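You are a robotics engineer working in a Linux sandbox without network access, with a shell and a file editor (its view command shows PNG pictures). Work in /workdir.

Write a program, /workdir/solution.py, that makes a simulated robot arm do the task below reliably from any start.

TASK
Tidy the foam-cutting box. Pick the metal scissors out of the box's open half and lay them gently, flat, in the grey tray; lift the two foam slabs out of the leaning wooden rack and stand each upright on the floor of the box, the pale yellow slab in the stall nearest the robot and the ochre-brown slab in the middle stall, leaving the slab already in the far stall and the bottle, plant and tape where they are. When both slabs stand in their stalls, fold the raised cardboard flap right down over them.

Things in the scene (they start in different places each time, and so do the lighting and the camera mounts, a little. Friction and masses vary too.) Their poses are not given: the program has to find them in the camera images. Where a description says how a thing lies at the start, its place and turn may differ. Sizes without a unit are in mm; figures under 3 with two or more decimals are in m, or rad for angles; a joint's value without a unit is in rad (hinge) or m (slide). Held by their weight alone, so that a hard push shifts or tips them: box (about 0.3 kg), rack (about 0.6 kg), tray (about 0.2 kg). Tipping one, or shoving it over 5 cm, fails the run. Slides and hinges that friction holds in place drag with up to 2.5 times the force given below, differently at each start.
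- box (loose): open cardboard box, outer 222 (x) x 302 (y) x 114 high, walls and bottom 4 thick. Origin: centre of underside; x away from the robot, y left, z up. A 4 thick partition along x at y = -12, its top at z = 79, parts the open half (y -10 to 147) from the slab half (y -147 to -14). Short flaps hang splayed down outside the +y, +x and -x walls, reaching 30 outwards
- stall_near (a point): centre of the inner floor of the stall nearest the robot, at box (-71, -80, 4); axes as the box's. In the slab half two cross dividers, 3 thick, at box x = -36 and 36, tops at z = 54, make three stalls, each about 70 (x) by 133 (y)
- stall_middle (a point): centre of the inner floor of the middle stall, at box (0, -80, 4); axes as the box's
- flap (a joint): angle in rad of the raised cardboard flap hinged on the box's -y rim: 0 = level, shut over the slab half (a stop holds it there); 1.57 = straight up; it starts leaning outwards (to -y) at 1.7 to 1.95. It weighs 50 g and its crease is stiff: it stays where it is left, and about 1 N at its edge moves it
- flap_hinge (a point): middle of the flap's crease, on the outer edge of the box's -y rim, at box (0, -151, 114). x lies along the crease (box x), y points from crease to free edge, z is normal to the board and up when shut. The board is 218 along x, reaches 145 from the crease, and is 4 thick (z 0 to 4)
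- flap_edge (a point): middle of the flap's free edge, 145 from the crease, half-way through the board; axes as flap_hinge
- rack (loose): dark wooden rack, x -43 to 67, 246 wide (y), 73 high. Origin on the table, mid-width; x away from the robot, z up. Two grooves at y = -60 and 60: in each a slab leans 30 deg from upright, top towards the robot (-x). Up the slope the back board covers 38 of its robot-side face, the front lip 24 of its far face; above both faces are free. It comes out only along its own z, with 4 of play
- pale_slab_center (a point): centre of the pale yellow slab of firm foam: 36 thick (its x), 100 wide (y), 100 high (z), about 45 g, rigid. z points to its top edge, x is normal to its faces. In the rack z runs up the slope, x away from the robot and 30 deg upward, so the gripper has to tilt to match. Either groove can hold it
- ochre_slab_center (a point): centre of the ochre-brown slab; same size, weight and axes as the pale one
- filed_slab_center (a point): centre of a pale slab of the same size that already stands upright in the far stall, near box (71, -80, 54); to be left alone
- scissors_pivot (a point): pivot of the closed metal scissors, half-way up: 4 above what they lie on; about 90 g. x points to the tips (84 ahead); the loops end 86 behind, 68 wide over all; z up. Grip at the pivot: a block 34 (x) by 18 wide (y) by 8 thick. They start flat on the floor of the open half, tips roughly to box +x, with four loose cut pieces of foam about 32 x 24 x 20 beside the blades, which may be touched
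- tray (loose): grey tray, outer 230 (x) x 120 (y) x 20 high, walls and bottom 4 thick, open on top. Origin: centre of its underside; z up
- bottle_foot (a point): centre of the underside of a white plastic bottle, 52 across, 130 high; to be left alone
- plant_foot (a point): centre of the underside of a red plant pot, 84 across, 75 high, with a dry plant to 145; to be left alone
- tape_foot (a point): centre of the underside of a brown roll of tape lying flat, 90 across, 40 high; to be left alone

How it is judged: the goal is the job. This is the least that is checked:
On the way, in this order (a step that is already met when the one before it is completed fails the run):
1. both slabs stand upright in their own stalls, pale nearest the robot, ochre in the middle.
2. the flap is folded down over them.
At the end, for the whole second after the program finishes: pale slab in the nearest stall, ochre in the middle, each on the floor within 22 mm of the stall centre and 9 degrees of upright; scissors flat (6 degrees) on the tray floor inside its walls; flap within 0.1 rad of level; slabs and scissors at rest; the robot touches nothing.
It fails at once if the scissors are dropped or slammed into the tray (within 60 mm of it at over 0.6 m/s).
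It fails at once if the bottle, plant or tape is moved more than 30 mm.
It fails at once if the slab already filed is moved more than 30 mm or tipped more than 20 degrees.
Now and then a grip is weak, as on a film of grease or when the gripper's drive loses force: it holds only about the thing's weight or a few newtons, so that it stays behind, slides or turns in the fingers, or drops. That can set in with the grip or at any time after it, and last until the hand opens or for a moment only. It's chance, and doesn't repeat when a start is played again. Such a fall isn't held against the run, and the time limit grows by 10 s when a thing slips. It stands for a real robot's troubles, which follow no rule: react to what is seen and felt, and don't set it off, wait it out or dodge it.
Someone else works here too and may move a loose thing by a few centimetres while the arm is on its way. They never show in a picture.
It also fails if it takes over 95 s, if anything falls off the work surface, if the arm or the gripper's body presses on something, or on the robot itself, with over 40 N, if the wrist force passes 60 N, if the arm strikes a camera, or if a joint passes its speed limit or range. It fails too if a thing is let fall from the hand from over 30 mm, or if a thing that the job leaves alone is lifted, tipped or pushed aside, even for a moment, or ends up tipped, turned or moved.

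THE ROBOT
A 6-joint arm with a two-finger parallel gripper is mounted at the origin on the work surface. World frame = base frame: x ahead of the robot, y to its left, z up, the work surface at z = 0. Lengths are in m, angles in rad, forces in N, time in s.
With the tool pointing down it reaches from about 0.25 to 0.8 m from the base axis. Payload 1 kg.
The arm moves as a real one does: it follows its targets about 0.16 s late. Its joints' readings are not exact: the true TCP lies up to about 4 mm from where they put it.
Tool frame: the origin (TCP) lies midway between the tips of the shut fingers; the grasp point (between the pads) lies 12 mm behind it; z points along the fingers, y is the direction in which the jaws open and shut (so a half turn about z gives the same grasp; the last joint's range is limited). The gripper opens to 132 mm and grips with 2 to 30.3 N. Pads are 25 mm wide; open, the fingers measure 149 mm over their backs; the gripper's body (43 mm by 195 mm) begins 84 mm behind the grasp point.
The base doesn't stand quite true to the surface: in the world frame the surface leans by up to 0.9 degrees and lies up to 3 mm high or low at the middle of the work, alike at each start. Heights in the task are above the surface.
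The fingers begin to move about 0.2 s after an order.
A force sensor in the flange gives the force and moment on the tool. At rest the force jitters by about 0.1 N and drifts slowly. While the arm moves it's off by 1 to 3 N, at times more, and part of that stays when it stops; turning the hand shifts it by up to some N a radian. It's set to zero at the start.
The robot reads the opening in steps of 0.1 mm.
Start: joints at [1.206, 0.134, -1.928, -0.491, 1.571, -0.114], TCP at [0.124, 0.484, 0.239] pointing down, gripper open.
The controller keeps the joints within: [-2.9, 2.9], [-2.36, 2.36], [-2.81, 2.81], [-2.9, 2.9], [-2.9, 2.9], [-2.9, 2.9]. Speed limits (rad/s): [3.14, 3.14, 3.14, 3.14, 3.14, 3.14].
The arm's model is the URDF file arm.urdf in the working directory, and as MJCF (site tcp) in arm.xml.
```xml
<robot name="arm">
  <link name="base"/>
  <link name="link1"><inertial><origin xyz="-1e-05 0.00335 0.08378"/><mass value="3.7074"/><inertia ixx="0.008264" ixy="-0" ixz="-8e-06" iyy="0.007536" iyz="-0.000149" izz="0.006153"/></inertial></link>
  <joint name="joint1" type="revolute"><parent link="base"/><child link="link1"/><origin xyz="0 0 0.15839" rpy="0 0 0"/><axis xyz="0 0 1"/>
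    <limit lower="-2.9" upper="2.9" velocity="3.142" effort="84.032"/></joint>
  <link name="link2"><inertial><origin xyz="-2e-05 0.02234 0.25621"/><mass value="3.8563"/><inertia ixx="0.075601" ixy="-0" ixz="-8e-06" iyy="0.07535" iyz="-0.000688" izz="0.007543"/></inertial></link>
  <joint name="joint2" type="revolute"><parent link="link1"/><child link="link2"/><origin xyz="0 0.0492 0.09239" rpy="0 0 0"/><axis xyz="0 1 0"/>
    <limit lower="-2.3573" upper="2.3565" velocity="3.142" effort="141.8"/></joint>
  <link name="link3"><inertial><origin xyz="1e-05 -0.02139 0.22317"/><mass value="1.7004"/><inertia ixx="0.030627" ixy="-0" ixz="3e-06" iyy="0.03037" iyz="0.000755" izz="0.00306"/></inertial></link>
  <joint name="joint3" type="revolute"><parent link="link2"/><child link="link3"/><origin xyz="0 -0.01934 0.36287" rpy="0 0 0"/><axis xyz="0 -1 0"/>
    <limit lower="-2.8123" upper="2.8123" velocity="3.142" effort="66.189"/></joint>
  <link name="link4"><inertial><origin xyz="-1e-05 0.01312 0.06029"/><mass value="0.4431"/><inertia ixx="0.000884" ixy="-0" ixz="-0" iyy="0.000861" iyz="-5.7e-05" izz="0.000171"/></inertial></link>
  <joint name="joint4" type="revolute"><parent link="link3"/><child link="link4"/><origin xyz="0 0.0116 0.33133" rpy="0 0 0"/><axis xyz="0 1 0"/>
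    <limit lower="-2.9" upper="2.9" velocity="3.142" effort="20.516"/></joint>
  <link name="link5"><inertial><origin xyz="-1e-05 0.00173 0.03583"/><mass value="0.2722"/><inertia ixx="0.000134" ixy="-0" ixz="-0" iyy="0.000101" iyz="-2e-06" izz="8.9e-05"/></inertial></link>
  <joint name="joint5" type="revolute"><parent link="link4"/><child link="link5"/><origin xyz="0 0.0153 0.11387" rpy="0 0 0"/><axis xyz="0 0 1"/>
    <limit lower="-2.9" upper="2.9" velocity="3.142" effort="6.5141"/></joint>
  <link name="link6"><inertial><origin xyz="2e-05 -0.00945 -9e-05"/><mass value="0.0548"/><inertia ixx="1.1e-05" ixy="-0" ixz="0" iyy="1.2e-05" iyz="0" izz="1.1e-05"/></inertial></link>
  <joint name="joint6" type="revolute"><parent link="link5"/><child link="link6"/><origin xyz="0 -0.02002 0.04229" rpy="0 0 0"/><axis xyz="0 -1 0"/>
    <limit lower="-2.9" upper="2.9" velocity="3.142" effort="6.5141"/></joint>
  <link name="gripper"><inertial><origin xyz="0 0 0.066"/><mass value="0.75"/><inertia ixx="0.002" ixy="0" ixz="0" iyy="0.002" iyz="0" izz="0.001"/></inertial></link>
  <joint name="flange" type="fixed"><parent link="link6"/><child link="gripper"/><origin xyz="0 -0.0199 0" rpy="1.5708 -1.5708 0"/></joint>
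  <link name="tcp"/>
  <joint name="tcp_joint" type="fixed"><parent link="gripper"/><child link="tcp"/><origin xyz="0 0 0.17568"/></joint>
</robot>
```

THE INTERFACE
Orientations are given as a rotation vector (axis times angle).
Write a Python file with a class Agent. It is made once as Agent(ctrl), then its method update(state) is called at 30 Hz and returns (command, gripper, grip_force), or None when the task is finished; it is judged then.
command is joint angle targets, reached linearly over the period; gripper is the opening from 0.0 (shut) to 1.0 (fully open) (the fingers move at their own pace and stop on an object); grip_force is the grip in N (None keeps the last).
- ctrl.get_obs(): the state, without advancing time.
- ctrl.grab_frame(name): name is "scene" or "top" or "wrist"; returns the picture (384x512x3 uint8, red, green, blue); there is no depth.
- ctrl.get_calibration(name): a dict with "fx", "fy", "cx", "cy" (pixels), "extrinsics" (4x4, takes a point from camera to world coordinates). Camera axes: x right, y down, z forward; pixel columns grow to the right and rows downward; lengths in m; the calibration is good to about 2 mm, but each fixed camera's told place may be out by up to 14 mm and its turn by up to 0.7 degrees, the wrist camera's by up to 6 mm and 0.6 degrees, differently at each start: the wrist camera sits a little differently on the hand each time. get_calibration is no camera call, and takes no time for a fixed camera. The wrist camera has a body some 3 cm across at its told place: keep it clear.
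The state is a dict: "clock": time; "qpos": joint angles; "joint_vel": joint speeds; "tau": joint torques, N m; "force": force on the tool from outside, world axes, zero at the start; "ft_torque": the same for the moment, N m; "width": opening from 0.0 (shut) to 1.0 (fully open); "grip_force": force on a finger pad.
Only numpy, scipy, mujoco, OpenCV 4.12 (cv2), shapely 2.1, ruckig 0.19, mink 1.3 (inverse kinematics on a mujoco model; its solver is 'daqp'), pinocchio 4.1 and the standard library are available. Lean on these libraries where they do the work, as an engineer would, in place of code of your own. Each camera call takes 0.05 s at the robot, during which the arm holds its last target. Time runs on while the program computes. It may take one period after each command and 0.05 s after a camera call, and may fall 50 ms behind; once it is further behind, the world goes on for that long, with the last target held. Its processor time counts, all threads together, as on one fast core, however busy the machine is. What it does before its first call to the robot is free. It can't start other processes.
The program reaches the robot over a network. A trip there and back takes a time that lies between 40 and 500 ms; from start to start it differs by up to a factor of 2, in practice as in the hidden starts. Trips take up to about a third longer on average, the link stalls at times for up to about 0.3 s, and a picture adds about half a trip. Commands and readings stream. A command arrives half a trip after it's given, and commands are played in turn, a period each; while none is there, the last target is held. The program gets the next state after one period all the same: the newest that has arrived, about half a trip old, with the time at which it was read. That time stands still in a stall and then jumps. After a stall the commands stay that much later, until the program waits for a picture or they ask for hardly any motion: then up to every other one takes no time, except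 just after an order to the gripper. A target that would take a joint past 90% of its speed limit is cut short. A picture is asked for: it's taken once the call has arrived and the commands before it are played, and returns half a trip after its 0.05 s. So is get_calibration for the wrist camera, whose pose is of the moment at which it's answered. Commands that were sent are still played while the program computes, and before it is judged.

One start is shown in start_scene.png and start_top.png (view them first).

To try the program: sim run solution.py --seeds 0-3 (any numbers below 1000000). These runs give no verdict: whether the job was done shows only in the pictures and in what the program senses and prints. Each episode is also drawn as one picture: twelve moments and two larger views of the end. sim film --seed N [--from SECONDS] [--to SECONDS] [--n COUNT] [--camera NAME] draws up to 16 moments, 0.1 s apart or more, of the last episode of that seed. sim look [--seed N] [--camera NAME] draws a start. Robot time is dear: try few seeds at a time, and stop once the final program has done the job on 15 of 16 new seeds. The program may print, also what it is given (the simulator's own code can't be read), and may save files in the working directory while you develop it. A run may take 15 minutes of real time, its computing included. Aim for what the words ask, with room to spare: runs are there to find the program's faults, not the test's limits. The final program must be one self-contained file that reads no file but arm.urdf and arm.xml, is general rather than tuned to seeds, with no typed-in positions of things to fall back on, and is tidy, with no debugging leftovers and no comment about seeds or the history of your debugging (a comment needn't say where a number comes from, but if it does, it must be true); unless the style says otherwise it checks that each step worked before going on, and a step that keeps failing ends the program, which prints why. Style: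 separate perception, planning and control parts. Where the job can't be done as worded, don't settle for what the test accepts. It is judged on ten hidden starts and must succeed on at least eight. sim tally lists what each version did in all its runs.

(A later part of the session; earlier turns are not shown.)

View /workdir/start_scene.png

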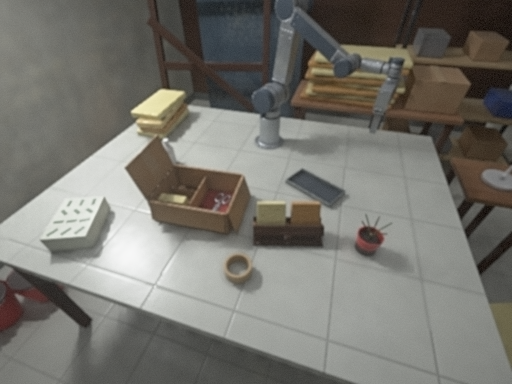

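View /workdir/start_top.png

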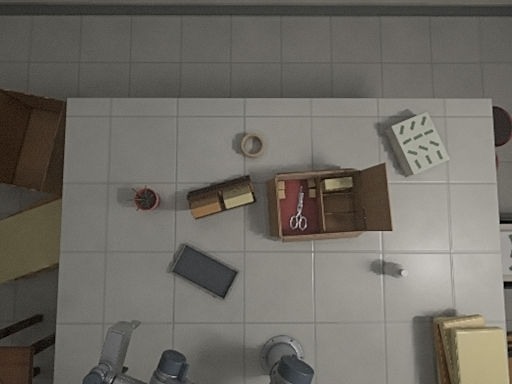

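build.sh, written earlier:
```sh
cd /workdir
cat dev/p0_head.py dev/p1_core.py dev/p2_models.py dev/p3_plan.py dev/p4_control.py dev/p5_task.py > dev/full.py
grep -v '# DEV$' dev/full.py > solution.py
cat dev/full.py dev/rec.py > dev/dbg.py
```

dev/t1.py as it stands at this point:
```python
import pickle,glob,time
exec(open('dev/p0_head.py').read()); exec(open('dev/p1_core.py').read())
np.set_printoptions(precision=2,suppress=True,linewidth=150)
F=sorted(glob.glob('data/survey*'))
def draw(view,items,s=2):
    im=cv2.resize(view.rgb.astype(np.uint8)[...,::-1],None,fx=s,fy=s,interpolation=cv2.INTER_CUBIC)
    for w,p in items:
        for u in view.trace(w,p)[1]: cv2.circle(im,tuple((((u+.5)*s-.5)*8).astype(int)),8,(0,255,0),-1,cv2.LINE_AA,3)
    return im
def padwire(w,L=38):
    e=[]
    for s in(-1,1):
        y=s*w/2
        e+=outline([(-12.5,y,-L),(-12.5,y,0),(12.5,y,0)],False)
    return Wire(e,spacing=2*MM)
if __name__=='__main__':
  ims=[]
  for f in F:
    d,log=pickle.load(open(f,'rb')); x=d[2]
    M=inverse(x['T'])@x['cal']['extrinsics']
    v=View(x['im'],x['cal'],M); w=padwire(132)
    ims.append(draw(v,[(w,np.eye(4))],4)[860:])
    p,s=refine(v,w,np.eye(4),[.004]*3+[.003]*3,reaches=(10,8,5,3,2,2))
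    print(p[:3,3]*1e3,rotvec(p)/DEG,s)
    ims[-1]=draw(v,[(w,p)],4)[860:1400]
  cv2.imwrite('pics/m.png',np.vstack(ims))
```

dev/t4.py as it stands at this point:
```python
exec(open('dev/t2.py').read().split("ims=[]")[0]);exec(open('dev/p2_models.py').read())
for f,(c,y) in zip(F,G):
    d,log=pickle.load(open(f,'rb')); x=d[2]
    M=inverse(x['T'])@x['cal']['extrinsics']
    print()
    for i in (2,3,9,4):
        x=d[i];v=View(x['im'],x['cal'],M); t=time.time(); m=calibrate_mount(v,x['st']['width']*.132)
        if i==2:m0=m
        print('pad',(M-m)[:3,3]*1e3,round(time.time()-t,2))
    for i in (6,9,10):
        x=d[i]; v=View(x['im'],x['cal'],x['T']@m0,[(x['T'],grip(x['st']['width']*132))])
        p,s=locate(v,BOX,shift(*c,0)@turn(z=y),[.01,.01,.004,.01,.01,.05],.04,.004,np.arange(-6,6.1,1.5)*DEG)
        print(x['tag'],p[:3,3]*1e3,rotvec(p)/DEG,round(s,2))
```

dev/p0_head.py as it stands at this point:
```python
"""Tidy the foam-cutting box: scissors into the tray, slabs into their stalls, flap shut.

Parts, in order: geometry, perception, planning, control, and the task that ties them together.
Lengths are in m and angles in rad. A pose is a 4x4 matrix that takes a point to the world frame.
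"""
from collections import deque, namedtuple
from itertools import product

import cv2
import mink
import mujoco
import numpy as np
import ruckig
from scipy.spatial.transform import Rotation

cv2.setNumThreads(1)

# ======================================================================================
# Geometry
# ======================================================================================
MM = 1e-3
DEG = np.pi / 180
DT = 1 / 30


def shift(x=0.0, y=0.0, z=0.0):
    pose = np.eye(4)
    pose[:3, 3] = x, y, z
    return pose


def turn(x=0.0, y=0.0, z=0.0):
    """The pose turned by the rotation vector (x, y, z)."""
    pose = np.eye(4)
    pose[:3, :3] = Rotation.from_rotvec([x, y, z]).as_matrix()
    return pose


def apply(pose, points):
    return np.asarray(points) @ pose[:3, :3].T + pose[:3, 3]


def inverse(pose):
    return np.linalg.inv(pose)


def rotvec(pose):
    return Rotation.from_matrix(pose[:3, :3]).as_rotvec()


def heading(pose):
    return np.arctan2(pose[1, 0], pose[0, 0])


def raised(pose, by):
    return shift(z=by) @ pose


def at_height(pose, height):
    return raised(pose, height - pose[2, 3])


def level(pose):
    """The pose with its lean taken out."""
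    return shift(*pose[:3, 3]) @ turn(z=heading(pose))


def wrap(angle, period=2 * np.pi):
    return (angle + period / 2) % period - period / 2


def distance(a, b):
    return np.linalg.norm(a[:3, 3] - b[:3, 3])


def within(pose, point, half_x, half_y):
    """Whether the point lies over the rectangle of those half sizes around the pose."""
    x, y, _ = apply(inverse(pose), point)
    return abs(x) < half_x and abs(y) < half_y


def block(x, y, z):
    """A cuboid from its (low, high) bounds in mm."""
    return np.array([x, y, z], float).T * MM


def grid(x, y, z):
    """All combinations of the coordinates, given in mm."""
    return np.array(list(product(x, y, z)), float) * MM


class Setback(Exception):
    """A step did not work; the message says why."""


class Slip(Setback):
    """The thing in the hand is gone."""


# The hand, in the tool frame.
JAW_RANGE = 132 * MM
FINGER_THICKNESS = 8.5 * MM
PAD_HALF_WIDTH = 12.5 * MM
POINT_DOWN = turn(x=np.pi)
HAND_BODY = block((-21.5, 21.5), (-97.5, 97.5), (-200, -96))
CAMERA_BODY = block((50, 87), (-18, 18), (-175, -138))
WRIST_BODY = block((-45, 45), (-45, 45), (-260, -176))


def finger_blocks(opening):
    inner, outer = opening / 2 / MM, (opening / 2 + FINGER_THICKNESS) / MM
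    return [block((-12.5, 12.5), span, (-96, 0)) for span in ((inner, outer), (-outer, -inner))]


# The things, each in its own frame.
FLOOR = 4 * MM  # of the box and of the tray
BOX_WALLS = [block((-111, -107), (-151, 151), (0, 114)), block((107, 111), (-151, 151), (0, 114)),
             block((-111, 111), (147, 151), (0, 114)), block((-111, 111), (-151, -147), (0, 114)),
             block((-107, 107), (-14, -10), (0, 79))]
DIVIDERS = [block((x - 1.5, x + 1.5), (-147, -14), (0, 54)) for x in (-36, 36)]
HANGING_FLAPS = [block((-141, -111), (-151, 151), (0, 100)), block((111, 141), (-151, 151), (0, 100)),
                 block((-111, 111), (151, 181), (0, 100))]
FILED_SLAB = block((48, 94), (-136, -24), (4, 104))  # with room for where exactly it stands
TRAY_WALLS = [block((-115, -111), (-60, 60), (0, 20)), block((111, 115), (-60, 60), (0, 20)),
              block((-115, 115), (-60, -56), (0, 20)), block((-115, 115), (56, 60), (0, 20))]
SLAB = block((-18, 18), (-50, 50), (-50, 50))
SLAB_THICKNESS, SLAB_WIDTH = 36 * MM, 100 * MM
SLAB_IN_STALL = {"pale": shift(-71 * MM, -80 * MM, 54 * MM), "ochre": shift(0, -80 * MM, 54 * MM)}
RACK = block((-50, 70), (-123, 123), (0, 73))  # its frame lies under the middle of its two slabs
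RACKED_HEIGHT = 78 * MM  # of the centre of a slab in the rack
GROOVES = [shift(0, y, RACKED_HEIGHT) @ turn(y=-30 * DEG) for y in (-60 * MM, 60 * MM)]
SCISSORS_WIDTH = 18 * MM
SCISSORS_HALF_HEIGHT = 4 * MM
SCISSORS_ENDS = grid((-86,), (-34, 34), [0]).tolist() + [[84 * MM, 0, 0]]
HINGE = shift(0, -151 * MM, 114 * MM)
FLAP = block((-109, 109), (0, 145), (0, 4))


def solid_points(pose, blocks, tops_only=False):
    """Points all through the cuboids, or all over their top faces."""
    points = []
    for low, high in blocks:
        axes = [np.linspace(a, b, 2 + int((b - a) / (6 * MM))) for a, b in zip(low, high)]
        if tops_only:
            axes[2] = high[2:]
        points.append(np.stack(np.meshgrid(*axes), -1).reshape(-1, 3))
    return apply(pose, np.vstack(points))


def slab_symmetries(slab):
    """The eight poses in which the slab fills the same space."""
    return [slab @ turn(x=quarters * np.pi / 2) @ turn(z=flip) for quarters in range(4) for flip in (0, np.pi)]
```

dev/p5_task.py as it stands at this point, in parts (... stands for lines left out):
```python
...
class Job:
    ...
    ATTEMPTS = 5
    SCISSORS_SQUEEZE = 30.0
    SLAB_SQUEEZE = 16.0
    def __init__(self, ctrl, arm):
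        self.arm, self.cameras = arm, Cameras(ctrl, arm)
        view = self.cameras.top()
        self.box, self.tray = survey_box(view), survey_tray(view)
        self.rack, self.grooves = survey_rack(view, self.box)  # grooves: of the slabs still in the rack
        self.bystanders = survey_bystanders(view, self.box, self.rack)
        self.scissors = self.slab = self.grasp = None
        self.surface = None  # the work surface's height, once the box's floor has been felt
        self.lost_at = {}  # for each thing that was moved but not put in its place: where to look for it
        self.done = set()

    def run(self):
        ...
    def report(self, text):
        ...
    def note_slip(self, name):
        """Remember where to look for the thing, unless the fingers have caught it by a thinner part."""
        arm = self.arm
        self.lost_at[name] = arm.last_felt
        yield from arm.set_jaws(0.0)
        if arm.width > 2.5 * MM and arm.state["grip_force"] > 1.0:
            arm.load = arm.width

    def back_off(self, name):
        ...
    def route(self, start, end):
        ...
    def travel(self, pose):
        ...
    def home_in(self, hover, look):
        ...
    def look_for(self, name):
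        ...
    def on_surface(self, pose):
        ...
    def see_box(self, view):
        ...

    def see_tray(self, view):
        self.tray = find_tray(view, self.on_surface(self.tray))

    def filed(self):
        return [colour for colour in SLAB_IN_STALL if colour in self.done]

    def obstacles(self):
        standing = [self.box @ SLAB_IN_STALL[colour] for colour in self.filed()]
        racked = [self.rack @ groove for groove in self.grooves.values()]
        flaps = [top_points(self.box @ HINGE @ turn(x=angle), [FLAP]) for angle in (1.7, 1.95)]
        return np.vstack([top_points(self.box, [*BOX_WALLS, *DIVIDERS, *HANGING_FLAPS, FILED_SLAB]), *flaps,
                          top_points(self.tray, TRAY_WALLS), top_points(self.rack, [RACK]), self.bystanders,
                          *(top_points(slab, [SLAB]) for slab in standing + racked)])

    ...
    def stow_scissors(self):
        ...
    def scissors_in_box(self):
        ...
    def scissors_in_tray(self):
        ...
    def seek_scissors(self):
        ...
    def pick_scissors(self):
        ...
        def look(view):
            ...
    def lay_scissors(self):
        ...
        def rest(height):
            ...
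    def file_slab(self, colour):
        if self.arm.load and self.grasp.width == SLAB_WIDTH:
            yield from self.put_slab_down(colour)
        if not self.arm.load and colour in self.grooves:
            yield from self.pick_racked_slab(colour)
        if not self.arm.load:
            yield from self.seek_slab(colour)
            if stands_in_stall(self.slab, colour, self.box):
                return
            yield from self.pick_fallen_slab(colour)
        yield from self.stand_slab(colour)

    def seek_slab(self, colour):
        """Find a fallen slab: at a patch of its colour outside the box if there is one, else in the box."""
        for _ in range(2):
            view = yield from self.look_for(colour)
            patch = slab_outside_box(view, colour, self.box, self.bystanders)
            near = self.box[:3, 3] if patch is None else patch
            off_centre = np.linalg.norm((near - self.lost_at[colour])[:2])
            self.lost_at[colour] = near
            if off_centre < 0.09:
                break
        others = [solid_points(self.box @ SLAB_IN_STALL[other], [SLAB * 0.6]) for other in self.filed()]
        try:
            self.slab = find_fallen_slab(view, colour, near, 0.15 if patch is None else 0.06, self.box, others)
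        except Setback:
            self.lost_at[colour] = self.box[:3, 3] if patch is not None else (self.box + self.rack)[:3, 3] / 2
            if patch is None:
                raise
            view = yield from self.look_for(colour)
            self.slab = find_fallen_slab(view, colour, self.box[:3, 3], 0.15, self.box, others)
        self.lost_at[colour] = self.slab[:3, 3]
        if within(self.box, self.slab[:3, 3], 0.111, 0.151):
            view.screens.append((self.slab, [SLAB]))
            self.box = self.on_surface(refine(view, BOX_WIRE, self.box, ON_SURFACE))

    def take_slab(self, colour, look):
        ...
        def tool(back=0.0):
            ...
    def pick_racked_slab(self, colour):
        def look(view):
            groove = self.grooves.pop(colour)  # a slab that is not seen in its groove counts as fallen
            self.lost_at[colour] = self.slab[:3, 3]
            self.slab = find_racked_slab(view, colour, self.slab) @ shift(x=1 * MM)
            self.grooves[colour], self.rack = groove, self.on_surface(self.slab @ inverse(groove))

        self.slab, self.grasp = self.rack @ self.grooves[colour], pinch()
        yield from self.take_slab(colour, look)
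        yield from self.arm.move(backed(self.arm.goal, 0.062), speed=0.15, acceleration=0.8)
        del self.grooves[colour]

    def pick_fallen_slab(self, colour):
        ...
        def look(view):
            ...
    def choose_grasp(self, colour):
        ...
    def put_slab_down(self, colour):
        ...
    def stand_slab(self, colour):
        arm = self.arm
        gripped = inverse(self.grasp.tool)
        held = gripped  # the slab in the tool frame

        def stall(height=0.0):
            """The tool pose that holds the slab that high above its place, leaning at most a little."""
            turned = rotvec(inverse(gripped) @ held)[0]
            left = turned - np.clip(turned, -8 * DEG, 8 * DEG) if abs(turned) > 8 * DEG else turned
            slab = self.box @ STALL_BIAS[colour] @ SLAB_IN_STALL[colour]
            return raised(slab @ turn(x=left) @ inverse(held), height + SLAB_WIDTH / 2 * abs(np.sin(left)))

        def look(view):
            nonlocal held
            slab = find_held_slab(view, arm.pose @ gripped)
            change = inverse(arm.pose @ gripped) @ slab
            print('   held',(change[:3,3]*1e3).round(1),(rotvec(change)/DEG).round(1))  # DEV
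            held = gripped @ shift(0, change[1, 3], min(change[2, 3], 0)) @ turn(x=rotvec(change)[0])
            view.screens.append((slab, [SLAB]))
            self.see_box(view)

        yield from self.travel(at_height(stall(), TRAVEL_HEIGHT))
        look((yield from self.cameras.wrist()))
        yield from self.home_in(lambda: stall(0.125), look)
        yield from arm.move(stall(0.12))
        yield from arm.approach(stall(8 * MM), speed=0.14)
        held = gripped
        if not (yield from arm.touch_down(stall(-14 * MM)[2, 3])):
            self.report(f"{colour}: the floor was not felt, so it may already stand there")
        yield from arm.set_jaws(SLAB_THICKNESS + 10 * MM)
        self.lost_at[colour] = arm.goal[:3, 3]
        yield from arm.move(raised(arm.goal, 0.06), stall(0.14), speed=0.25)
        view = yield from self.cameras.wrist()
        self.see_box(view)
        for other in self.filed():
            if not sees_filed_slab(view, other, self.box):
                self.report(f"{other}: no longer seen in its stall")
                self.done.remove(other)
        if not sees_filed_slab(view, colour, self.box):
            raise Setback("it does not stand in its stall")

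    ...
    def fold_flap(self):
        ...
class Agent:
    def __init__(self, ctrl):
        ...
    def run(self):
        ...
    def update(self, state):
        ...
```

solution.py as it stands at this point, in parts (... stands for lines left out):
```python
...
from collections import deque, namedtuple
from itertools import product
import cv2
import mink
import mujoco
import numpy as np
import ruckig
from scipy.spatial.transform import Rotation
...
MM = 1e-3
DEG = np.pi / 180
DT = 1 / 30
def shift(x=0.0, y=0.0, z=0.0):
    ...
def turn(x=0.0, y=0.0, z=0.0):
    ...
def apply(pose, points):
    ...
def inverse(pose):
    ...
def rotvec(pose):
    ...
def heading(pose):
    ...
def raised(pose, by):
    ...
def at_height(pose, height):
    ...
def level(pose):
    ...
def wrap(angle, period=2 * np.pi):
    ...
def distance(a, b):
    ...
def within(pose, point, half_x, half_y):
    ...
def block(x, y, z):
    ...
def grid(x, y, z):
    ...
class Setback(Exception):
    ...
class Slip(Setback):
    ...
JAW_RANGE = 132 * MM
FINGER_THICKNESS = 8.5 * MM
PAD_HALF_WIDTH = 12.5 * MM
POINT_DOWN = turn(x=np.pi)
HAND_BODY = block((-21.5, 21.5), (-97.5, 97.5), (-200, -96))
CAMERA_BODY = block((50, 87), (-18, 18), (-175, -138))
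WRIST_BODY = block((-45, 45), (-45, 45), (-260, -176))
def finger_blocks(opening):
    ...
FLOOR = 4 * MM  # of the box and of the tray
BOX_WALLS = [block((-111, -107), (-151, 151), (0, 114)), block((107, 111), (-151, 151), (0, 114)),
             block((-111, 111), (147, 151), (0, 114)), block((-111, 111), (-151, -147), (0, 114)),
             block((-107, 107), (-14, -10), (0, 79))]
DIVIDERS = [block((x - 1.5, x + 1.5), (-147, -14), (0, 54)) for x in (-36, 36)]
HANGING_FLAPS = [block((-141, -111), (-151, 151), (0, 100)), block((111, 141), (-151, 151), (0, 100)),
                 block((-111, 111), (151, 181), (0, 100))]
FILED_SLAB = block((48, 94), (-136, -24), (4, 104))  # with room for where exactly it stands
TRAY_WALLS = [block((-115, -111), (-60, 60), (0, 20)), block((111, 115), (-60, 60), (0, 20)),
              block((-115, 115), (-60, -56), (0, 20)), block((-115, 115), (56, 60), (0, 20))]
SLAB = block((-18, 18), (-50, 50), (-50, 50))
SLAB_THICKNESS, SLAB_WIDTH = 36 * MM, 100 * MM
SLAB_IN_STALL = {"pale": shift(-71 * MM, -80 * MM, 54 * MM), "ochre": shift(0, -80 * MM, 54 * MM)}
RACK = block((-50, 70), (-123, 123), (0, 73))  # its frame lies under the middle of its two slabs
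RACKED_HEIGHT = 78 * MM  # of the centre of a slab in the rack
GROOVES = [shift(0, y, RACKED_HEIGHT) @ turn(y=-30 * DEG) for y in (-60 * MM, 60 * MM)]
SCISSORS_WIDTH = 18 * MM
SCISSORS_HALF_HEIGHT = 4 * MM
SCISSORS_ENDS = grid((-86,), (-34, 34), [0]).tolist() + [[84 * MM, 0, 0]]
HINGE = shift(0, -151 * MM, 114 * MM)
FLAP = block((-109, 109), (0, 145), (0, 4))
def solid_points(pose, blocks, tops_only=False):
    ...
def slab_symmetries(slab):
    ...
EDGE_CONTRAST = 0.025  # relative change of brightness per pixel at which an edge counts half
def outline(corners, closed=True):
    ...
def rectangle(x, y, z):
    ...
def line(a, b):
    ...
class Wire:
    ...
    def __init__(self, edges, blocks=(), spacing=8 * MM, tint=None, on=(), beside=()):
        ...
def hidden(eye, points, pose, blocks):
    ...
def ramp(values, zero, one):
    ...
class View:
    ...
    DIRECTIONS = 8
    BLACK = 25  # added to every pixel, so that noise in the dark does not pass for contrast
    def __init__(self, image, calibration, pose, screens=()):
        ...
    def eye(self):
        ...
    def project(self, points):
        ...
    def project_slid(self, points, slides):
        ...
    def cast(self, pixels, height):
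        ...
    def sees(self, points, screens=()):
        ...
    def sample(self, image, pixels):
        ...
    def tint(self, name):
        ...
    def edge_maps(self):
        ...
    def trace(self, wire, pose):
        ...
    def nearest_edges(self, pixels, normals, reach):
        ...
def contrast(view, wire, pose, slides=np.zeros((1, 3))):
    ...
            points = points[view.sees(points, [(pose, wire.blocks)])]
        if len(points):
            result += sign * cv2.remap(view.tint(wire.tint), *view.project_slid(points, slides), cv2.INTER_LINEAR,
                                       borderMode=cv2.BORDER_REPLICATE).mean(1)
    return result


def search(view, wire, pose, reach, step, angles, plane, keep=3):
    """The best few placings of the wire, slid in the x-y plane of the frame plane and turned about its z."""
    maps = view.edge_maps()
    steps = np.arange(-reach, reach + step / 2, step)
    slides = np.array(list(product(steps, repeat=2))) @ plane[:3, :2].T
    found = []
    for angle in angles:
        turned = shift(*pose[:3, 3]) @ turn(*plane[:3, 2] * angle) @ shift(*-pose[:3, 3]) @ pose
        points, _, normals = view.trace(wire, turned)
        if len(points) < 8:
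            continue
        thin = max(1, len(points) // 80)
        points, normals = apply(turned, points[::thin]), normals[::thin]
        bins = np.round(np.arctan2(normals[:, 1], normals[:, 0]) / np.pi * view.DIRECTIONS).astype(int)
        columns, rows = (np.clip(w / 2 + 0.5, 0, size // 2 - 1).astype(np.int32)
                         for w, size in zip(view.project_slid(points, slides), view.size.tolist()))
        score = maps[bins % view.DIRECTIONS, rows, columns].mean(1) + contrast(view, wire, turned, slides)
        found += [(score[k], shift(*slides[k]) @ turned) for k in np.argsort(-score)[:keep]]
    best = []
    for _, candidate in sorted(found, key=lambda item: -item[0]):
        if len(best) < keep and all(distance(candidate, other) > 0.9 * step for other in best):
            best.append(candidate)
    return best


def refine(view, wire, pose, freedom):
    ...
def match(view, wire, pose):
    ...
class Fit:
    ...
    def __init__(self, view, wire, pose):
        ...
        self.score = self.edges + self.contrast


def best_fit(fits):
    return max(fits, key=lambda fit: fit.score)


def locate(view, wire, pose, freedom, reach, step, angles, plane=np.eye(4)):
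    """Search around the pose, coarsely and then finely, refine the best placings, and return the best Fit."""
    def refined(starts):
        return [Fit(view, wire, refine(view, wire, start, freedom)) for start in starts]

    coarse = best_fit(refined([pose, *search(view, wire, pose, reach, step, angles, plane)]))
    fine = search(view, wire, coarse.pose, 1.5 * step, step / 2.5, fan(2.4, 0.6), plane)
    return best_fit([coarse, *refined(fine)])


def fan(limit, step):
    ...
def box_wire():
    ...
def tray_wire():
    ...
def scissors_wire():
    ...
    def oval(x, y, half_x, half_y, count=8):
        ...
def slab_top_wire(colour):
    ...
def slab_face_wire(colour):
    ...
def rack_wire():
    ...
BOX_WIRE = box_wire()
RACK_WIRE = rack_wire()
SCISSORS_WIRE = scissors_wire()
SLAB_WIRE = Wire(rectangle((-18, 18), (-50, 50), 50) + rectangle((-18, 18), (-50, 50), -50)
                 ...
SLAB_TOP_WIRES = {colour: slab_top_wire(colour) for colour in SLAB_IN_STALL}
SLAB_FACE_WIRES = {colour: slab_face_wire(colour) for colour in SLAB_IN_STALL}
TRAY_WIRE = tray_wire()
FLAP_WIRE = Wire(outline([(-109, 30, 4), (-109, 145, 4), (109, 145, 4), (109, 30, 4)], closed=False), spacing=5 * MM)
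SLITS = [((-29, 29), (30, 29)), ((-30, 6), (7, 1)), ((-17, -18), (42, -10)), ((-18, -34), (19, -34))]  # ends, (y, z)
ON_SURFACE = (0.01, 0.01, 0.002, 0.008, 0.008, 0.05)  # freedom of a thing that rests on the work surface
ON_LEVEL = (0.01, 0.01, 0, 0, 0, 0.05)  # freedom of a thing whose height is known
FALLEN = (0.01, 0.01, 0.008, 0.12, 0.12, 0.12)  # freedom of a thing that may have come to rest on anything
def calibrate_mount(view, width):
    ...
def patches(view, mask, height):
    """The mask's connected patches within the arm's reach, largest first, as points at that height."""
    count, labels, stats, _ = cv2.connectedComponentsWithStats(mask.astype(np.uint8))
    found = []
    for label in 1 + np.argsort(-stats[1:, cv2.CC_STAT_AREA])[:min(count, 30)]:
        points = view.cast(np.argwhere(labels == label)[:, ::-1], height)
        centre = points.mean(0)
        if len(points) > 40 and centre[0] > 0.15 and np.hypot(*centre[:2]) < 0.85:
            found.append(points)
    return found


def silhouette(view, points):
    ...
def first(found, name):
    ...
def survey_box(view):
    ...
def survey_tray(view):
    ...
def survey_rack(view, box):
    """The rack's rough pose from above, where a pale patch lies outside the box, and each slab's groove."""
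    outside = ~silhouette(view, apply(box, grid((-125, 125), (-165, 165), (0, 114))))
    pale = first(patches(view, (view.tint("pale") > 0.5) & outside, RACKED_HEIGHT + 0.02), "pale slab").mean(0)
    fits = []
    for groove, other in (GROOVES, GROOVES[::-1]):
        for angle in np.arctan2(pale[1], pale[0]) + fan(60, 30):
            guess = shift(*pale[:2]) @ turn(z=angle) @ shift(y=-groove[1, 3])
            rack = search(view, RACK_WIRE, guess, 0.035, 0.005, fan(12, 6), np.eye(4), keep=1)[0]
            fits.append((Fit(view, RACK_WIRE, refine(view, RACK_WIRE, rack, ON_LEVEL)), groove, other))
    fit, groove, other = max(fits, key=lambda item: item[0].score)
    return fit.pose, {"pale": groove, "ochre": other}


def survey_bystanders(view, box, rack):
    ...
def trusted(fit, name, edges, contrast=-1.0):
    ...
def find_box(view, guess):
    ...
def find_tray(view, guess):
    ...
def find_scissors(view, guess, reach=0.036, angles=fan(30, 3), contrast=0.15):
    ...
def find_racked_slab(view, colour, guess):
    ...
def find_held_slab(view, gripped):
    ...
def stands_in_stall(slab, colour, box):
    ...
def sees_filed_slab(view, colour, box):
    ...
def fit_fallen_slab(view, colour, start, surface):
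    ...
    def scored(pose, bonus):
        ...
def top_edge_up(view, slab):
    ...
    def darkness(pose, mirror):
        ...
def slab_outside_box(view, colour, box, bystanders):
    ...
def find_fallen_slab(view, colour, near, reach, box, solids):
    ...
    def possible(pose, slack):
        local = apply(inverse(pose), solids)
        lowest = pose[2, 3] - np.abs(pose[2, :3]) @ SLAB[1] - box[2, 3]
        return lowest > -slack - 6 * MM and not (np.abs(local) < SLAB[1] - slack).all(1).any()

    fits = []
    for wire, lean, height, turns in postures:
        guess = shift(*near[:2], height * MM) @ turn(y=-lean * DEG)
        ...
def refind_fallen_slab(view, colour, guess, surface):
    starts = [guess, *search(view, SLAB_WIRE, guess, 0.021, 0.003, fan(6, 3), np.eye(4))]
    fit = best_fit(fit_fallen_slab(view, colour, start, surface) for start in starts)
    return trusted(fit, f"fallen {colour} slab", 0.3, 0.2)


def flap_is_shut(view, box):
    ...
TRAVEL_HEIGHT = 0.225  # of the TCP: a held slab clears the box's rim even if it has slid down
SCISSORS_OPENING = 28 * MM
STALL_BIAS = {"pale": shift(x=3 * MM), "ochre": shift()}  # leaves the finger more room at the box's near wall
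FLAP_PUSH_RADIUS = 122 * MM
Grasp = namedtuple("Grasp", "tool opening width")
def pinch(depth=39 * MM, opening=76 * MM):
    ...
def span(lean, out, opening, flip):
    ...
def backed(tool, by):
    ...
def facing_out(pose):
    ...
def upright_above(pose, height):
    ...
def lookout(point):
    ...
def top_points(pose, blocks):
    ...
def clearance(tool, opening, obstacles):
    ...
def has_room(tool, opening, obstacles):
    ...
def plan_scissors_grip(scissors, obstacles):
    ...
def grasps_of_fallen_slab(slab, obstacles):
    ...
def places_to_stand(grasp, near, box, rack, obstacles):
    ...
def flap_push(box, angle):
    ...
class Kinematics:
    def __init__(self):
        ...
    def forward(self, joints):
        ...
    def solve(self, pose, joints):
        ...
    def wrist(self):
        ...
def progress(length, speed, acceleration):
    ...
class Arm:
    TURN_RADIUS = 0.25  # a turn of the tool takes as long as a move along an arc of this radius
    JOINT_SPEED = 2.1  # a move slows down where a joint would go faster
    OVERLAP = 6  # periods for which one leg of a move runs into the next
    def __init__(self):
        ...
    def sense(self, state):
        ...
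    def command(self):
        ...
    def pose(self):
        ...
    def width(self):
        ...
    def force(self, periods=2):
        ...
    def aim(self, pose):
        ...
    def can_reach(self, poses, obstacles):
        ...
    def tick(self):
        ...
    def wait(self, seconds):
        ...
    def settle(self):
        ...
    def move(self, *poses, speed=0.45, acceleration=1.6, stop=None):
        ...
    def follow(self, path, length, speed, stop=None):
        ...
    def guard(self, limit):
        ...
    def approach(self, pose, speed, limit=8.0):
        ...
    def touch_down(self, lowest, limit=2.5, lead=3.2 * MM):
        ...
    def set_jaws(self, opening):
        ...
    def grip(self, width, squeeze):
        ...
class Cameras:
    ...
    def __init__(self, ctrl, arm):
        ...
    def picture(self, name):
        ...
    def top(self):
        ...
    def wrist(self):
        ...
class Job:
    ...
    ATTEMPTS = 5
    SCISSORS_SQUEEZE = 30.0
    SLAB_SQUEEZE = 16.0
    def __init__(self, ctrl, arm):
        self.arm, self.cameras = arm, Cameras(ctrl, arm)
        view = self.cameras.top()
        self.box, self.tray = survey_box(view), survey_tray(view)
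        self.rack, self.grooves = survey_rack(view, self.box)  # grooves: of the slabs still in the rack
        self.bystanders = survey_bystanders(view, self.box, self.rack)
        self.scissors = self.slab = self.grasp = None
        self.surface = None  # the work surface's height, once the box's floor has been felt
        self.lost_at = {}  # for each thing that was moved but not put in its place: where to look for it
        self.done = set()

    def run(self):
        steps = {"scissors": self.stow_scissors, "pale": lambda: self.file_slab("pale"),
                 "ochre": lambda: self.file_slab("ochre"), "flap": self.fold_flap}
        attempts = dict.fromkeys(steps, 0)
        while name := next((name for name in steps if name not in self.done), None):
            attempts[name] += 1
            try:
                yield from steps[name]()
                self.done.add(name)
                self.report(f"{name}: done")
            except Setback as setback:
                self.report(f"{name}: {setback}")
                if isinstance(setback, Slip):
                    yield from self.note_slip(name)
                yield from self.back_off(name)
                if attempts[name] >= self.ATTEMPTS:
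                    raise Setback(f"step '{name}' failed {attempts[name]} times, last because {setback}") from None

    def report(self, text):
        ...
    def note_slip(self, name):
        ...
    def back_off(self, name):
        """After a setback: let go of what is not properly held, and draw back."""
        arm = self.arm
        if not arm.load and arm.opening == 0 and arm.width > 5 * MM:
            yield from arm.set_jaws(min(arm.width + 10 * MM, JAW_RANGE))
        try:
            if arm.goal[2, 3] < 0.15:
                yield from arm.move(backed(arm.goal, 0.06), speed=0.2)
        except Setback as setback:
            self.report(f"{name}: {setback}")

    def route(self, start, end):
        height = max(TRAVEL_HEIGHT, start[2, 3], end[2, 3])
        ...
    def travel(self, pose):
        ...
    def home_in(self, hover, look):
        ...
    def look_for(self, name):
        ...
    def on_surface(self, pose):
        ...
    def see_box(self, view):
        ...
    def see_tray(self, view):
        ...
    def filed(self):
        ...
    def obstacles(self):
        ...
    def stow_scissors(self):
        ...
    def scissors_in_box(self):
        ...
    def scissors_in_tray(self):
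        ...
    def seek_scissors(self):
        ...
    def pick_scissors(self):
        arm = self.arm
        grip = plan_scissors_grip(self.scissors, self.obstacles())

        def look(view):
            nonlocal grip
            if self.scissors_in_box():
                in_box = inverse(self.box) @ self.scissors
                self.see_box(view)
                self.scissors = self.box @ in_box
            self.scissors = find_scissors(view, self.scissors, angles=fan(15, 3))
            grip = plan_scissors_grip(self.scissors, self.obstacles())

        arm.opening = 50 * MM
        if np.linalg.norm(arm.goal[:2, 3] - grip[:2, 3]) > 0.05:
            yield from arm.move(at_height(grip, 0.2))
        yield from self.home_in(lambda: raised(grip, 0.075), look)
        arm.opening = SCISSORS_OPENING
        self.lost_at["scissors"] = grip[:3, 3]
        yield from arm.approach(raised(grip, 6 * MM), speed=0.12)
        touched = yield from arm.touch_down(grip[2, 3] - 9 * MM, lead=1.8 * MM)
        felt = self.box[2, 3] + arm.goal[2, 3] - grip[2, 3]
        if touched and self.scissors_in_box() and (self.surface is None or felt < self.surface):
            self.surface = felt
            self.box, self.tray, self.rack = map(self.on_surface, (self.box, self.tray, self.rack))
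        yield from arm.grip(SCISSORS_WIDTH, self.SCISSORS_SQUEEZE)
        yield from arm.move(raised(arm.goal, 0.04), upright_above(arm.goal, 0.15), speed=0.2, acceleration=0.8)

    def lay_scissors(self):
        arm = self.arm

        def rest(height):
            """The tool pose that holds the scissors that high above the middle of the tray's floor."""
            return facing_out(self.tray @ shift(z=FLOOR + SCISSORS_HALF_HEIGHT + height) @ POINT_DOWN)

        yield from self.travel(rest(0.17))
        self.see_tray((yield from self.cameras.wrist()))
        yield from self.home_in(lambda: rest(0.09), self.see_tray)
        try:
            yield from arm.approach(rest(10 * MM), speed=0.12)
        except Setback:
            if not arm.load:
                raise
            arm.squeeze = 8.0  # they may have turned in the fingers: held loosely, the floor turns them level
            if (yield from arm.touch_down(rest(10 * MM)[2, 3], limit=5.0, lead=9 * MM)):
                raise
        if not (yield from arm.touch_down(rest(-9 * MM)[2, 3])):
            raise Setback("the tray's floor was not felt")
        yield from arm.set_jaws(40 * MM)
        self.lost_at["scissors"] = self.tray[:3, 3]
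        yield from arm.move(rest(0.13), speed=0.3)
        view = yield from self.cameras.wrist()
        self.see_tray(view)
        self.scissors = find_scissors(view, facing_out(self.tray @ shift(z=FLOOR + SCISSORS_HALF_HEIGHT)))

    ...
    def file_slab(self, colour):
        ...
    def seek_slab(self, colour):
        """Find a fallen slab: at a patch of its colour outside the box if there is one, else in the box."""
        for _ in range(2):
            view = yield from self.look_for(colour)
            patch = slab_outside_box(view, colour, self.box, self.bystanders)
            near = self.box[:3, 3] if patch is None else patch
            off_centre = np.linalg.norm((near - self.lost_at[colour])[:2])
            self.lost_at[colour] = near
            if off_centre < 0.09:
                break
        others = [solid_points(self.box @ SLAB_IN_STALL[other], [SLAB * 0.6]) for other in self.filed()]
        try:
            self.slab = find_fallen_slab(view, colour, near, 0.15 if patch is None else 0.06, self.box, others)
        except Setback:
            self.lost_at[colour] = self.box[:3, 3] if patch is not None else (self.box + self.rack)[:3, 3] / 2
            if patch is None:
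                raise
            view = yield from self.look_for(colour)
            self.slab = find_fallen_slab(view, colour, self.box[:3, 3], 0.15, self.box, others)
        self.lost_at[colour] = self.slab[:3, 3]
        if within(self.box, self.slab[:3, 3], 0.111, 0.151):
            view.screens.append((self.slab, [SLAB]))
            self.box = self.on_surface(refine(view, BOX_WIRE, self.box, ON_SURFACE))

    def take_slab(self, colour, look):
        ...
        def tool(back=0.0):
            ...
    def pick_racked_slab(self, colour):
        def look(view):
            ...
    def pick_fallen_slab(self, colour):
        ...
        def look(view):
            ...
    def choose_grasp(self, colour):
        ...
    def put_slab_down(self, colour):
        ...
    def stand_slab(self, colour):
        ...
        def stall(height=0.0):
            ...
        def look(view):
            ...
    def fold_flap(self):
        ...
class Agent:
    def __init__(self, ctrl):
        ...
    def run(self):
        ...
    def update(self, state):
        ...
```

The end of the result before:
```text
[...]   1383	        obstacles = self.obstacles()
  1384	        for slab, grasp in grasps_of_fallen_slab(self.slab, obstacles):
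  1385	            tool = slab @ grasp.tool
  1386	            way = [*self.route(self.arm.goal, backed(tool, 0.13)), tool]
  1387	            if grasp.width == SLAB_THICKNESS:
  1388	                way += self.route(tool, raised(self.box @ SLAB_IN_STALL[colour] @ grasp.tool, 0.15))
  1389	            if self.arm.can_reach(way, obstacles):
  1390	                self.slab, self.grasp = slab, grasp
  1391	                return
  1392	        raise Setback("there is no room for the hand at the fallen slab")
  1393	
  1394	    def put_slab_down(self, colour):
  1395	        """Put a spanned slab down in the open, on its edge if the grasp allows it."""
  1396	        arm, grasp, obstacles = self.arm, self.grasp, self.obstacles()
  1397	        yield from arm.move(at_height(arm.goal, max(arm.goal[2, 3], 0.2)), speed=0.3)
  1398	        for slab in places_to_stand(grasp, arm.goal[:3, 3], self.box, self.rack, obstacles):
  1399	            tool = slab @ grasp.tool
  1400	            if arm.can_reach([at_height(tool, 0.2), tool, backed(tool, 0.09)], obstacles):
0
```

```bash
cd /workdir; python - <<'E'
exec(open('dev/sub.py').read())
sub('dev/p1_core.py',[('angles, plane=np.eye(4)):','angles):'),('reach, step, angles, plane)]','reach, step, angles)]'),('fan(2.4, 0.6), plane)','fan(2.4, 0.6))'),
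('def search(view, wire, pose, reach, step, angles, plane, keep=3):','def search(view, wire, pose, reach, step, angles, plane=np.eye(4), keep=3):')])
s=open('dev/p2_models.py').read().replace(', np.eye(4), keep',', keep').replace(', np.eye(4))',')').replace('''    count, labels, stats, _''','''    _, labels, stats, _''').replace('[:min(count, 30)]','[:30]'); open('dev/p2_models.py','w').write(s)
sub('dev/p5_task.py',[
('''        except Setback as setback:
            self.report(f"{name}: {setback}")

''','''        except Setback as setback:
            self.report(f"{name}: {setback}")
            if isinstance(setback, Slip):
                yield from self.note_slip(name)

'''),
('''        self.scissors = self.slab = self.grasp = None
''','''        self.scissors = self.scissors_in_hand = self.slab = self.grasp = None
'''),
('''        yield from arm.grip(SCISSORS_WIDTH, self.SCISSORS_SQUEEZE)
''','''        yield from arm.grip(SCISSORS_WIDTH, self.SCISSORS_SQUEEZE)
        self.scissors_in_hand = inverse(grip) @ self.scissors
'''),
('''find_scissors(view, facing_out(self.tray @ shift(z=FLOOR + SCISSORS_HALF_HEIGHT)))''','''find_scissors(view, level(at_height(rest(0) @ self.scissors_in_hand, rest(0)[2, 3])))'''),
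('''            self.lost_at[colour] = self.box[:3, 3] if patch is not None else (self.box + self.rack)[:3, 3] / 2
            if patch is None:
                raise
''','''            if patch is None:
                self.lost_at[colour] = (self.box[:3, 3] + self.rack[:3, 3]) / 2
                raise
            self.lost_at[colour] = self.box[:3, 3]
'''),
])
E
bash dev/build.sh; python - <<'E'
import ast,re
s=open('/workdir/solution.py').read()
t=ast.parse(s)
names=[n.name for n in ast.walk(t) if isinstance(n,(ast.FunctionDef,ast.ClassDef))]+[x.id for n in t.body if isinstance(n,ast.Assign) for x in ast.walk(n.targets[0]) if isinstance(x,ast.Name)]
print([n for n in names if len(re.findall(r'\b'+n+r'\b',s))<2], s.count('\n'), 'DEV' in s)
E
sim run solution.py --seeds 100-107 | cut -c1-230
```

```text
['wrap', 'Agent'] 1497 False
seed 100: ran (59.78 s, 3.02 s of it while the program computed)
  peaks (forces smoothed over 0.04 s; joint_speed as a share of its limit): {'wrist_N': 11.64, 'joint_speed': 0.56}
  printed:
     18.0 s  scissors: done
     33.0 s  pale: done
     48.1 s  ochre: done
     58.3 s  flap: done
    The job is done.
seed 101: ran (60.44 s, 2.97 s of it while the program computed)
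  peaks (forces smoothed over 0.04 s; joint_speed as a share of its limit): {'wrist_N': 14.71, 'joint_speed': 0.64}
  printed:
     18.6 s  scissors: done
     33.7 s  pale: done
     48.7 s  ochre: done
     58.9 s  flap: done
    The job is done.
seed 102: ran (60.73 s, 2.85 s of it while the program computed)
  peaks (forces smoothed over 0.04 s; joint_speed as a share of its limit): {'wrist_N': 19.99, 'joint_speed': 0.65}; upsets: ['tray was moved 26 mm at 1.7 s']
  printed:
     17.9 s  scissors: done
     33.0 s  pale: done
     49.0 s  ochre: done
     59.2 s  flap: done
    The job is done.
seed 103: ran (59.48 s, 3.23 s of it while the program computed)
  peaks (forces smoothed over 0.04 s; joint_speed as a share of its limit): {'wrist_N': 11.71, 'joint_speed': 0.59}; upsets: ['tray was moved 18 mm at 2.1 s']
  printed:
     17.7 s  scissors: done
     32.5 s  pale: done
     48.0 s  ochre: done
     58.0 s  flap: done
    The job is done.
seed 104: ran (60.58 s, 3.02 s of it while the program computed)
  peaks (forces smoothed over 0.04 s; joint_speed as a share of its limit): {'wrist_N': 14.23, 'joint_speed': 0.65}
  printed:
     18.5 s  scissors: done
     33.7 s  pale: done
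     48.4 s  ochre: done
     59.1 s  flap: done
    The job is done.
seed 105: ran (62.18 s, 3.32 s of it while the program computed)
  peaks (forces smoothed over 0.04 s; joint_speed as a share of its limit): {'wrist_N': 19.38, 'joint_speed': 0.67}; upsets: ['tray was moved 29 mm at 13.0 s']
  printed:
     19.3 s  scissors: done
     34.6 s  pale: done
     50.2 s  ochre: done
     60.7 s  flap: done
    The job is done.
seed 106: ran (61.73 s, 3.55 s of it while the program computed)
  peaks (forces smoothed over 0.04 s; joint_speed as a share of its limit): {'wrist_N': 12.99, 'joint_speed': 0.55}
  printed:
     19.1 s  scissors: done
     34.3 s  pale: done
     49.8 s  ochre: done
     60.2 s  flap: done
    The job is done.
seed 107: ran (86.08 s, 6.18 s of it while the program computed)
  peaks (forces smoothed over 0.04 s; joint_speed as a share of its limit): {'wrist_N': 16.7, 'joint_speed': 0.67}
  printed:
     17.8 s  scissors: done
     24.3 s  pale: it slipped in or out of the hand
     34.4 s  pale: the fingers missed it
     38.0 s  pale: there is no room for the hand at the fallen slab
     42.4 s  pale: cannot make out the fallen pale slab
     60.3 s  pale: done
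     74.6 s  ochre: done
     84.6 s  flap: done
    The job is done.
seed 100 drawn, picture: /workdir/pics/film_43_100.png
seed 101 drawn, picture: /workdir/pics/film_43_101.png
seed 102 drawn, picture: /workdir/pics/film_43_102.png
seed 103 drawn, picture: /workdir/pics/film_43_103.png
seed 104 drawn, picture: /workdir/pics/film_43_104.png
seed 105 drawn, picture: /workdir/pics/film_43_105.png
seed 106 drawn, picture: /workdir/pics/film_43_106.png
seed 107 drawn, picture: /workdir/pics/film_43_107.png
8 run
```

```bash
cd /workdir; sim film --seed 107 --from 22.5 --to 52 --n 16 --camera wrist; sim film --seed 107 --from 22.5 --to 52 --n 16 --camera scene; grep -c "" dev/p*.py
```

```text
picture: /workdir/pics/part_3_107.png
picture: /workdir/pics/part_4_107.png
dev/p0_head.py:154
dev/p1_core.py:263
dev/p2_models.py:327
dev/p3_plan.py:117
dev/p4_control.py:250
dev/p5_task.py:398
dev/probe.py:20
```

View /workdir/pics/part_3_107.png

View /workdir/pics/part_4_107.png

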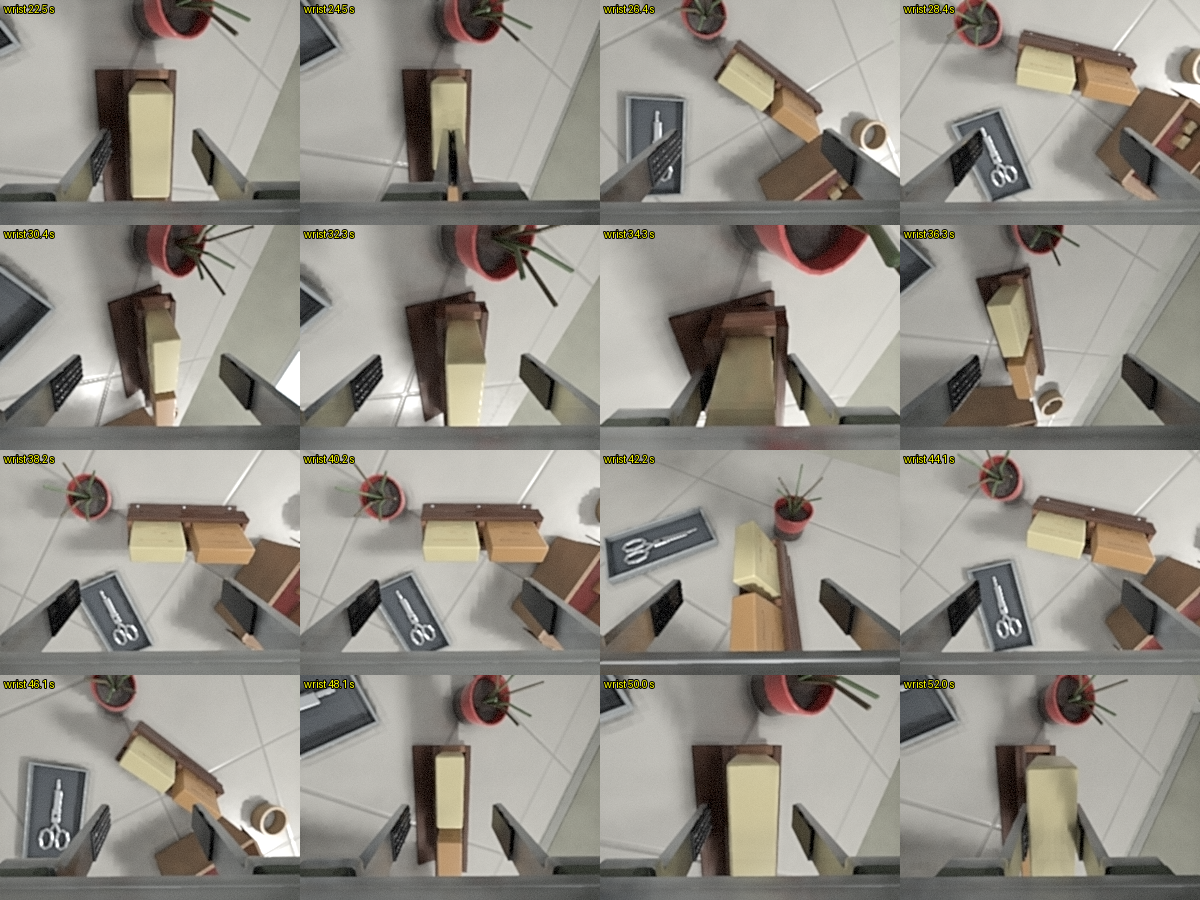

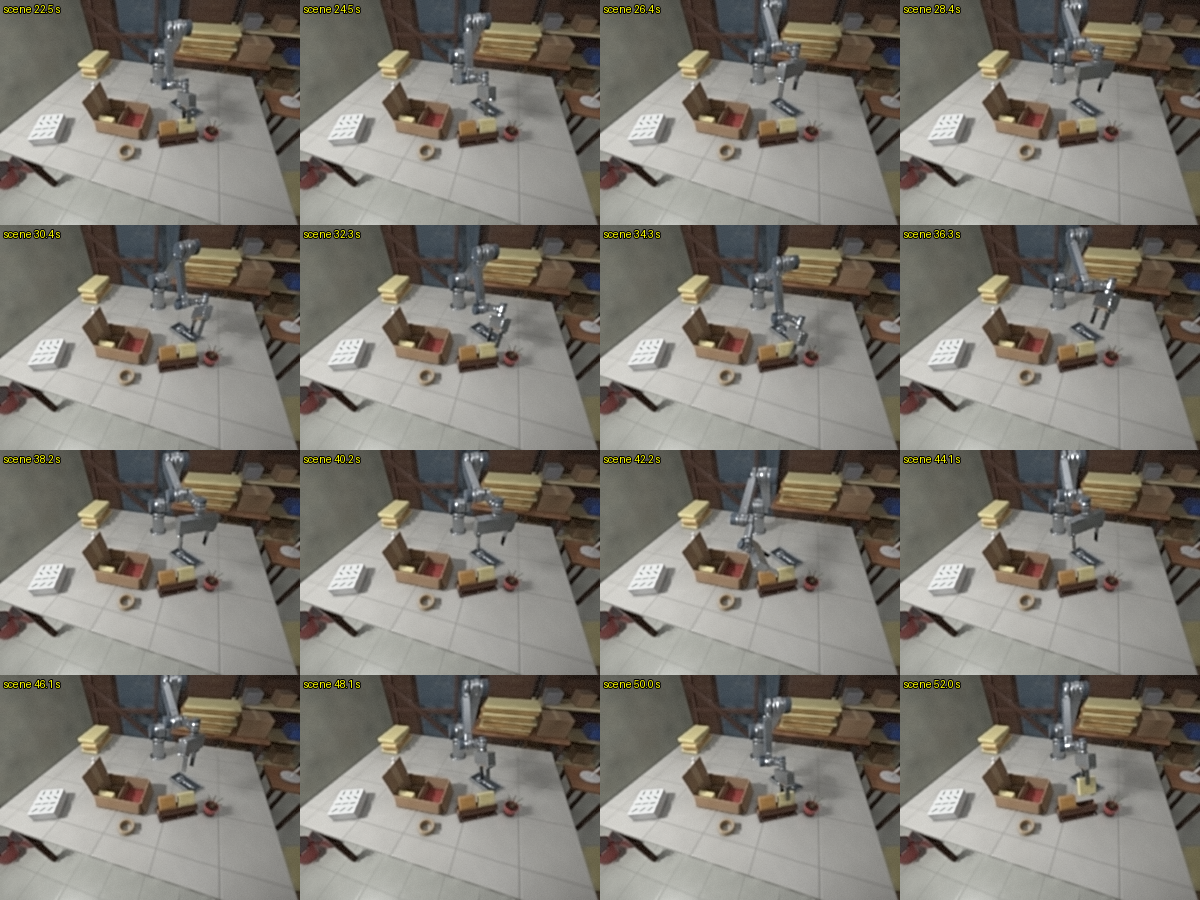

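```bash
cd /workdir; python - <<'E'
exec(open('dev/sub.py').read())
sub('dev/p0_head.py',[(('def wrap(','def distance'),'')])
sub('dev/p5_task.py',[
('''survey_rack(view, self.box)  # grooves: of the slabs still in the rack
''','''survey_rack(view, self.box)
        self.racked = set(self.grooves)  # the slabs believed to be in their grooves
'''),
('''        self.lost_at[name] = arm.last_felt
''','''        self.lost_at[name] = arm.last_felt
        if name in self.grooves and distance(shift(*arm.last_felt), self.rack @ self.grooves[name]) < 0.13:
            self.racked.add(name)
'''),
('''        standing = [self.box @ SLAB_IN_STALL[colour] for colour in self.filed()]
        racked = [self.rack @ groove for groove in self.grooves.values()]
''','''        bystanders = [self.bystanders + error for error in grid((-30, 0, 30), (-30, 0, 30), [0])]
'''),
('''top_points(self.rack, [RACK]), self.bystanders,
                          *(top_points(slab, [SLAB]) for slab in standing + racked)])''','''top_points(self.rack, [RACK]), *bystanders,
                          *(top_points(slab, [SLAB]) for slab in self.slabs_at_rest())])'''),
('''    def obstacles(self):
''','''    def slabs_at_rest(self):
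        return ([self.box @ SLAB_IN_STALL[colour] for colour in self.filed()]
                + [self.rack @ self.grooves[colour] for colour in self.racked])

    def obstacles(self):
        """Points that the hand must keep off; the bystanders are widened by the top camera's error."""
'''),
('[solid_points(self.box @ SLAB_IN_STALL[other], [SLAB * 0.6]) for other in self.filed()]','[solid_points(slab, [SLAB * 0.6]) for slab in self.slabs_at_rest()]'),
('and colour in self.grooves:','and colour in self.racked:'),
(('            groove = self.grooves.pop','        self.slab, self.grasp = self.rack'),'''            try:
                self.slab = find_racked_slab(view, colour, self.slab) @ shift(x=1 * MM)
            except Setback:
                self.racked.remove(colour)  # a slab that is not seen in its groove counts as fallen
                self.lost_at[colour] = self.slab[:3, 3]
                raise
            self.rack = self.on_surface(self.slab @ inverse(self.grooves[colour]))

'''),
('''        del self.grooves[colour]
''','''        self.racked.remove(colour)
'''),
('''        yield from arm.set_jaws(SLAB_THICKNESS + 10 * MM)
''','''        yield from arm.set_jaws(SLAB_THICKNESS + 10 * MM)
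        self.racked.discard(colour)
'''),
])
E
bash dev/build.sh; echo '{"grips":[2,3],"delay":[0.0,0.6]}' > dev/inject.json; sim run dev/drop.py --seeds 30-31 | cut -c1-200 | grep -E "^seed|peaks| s  |INJECT|job|Trace|Error|line "
```

```text
seed 30: ran (65.49 s, 3.29 s of it while the program computed)
  peaks (forces smoothed over 0.04 s; joint_speed as a share of its limit): {'wrist_N': 15.81, 'joint_speed': 0.55}
     17.1 s  scissors: done
    INJECT 2 0.09 22.9
     23.6 s  pale: it slipped in or out of the hand
     38.2 s  pale: done
     53.9 s  ochre: done
     64.0 s  flap: done
    The job is done.
seed 31: ran (58.8 s, 2.94 s of it while the program computed)
  peaks (forces smoothed over 0.04 s; joint_speed as a share of its limit): {'wrist_N': 27.38, 'joint_speed': 0.55}; upsets: ['tray was moved 18 mm at 11.3 s']
     17.5 s  scissors: done
     31.6 s  pale: done
    INJECT 3 0.57 37.9
     47.2 s  ochre: done
     57.3 s  flap: done
    The job is done.
seed 30 drawn, picture: /workdir/pics/film_45_30.png
seed 31 drawn, picture: /workdir/pics/film_45_31.png
```

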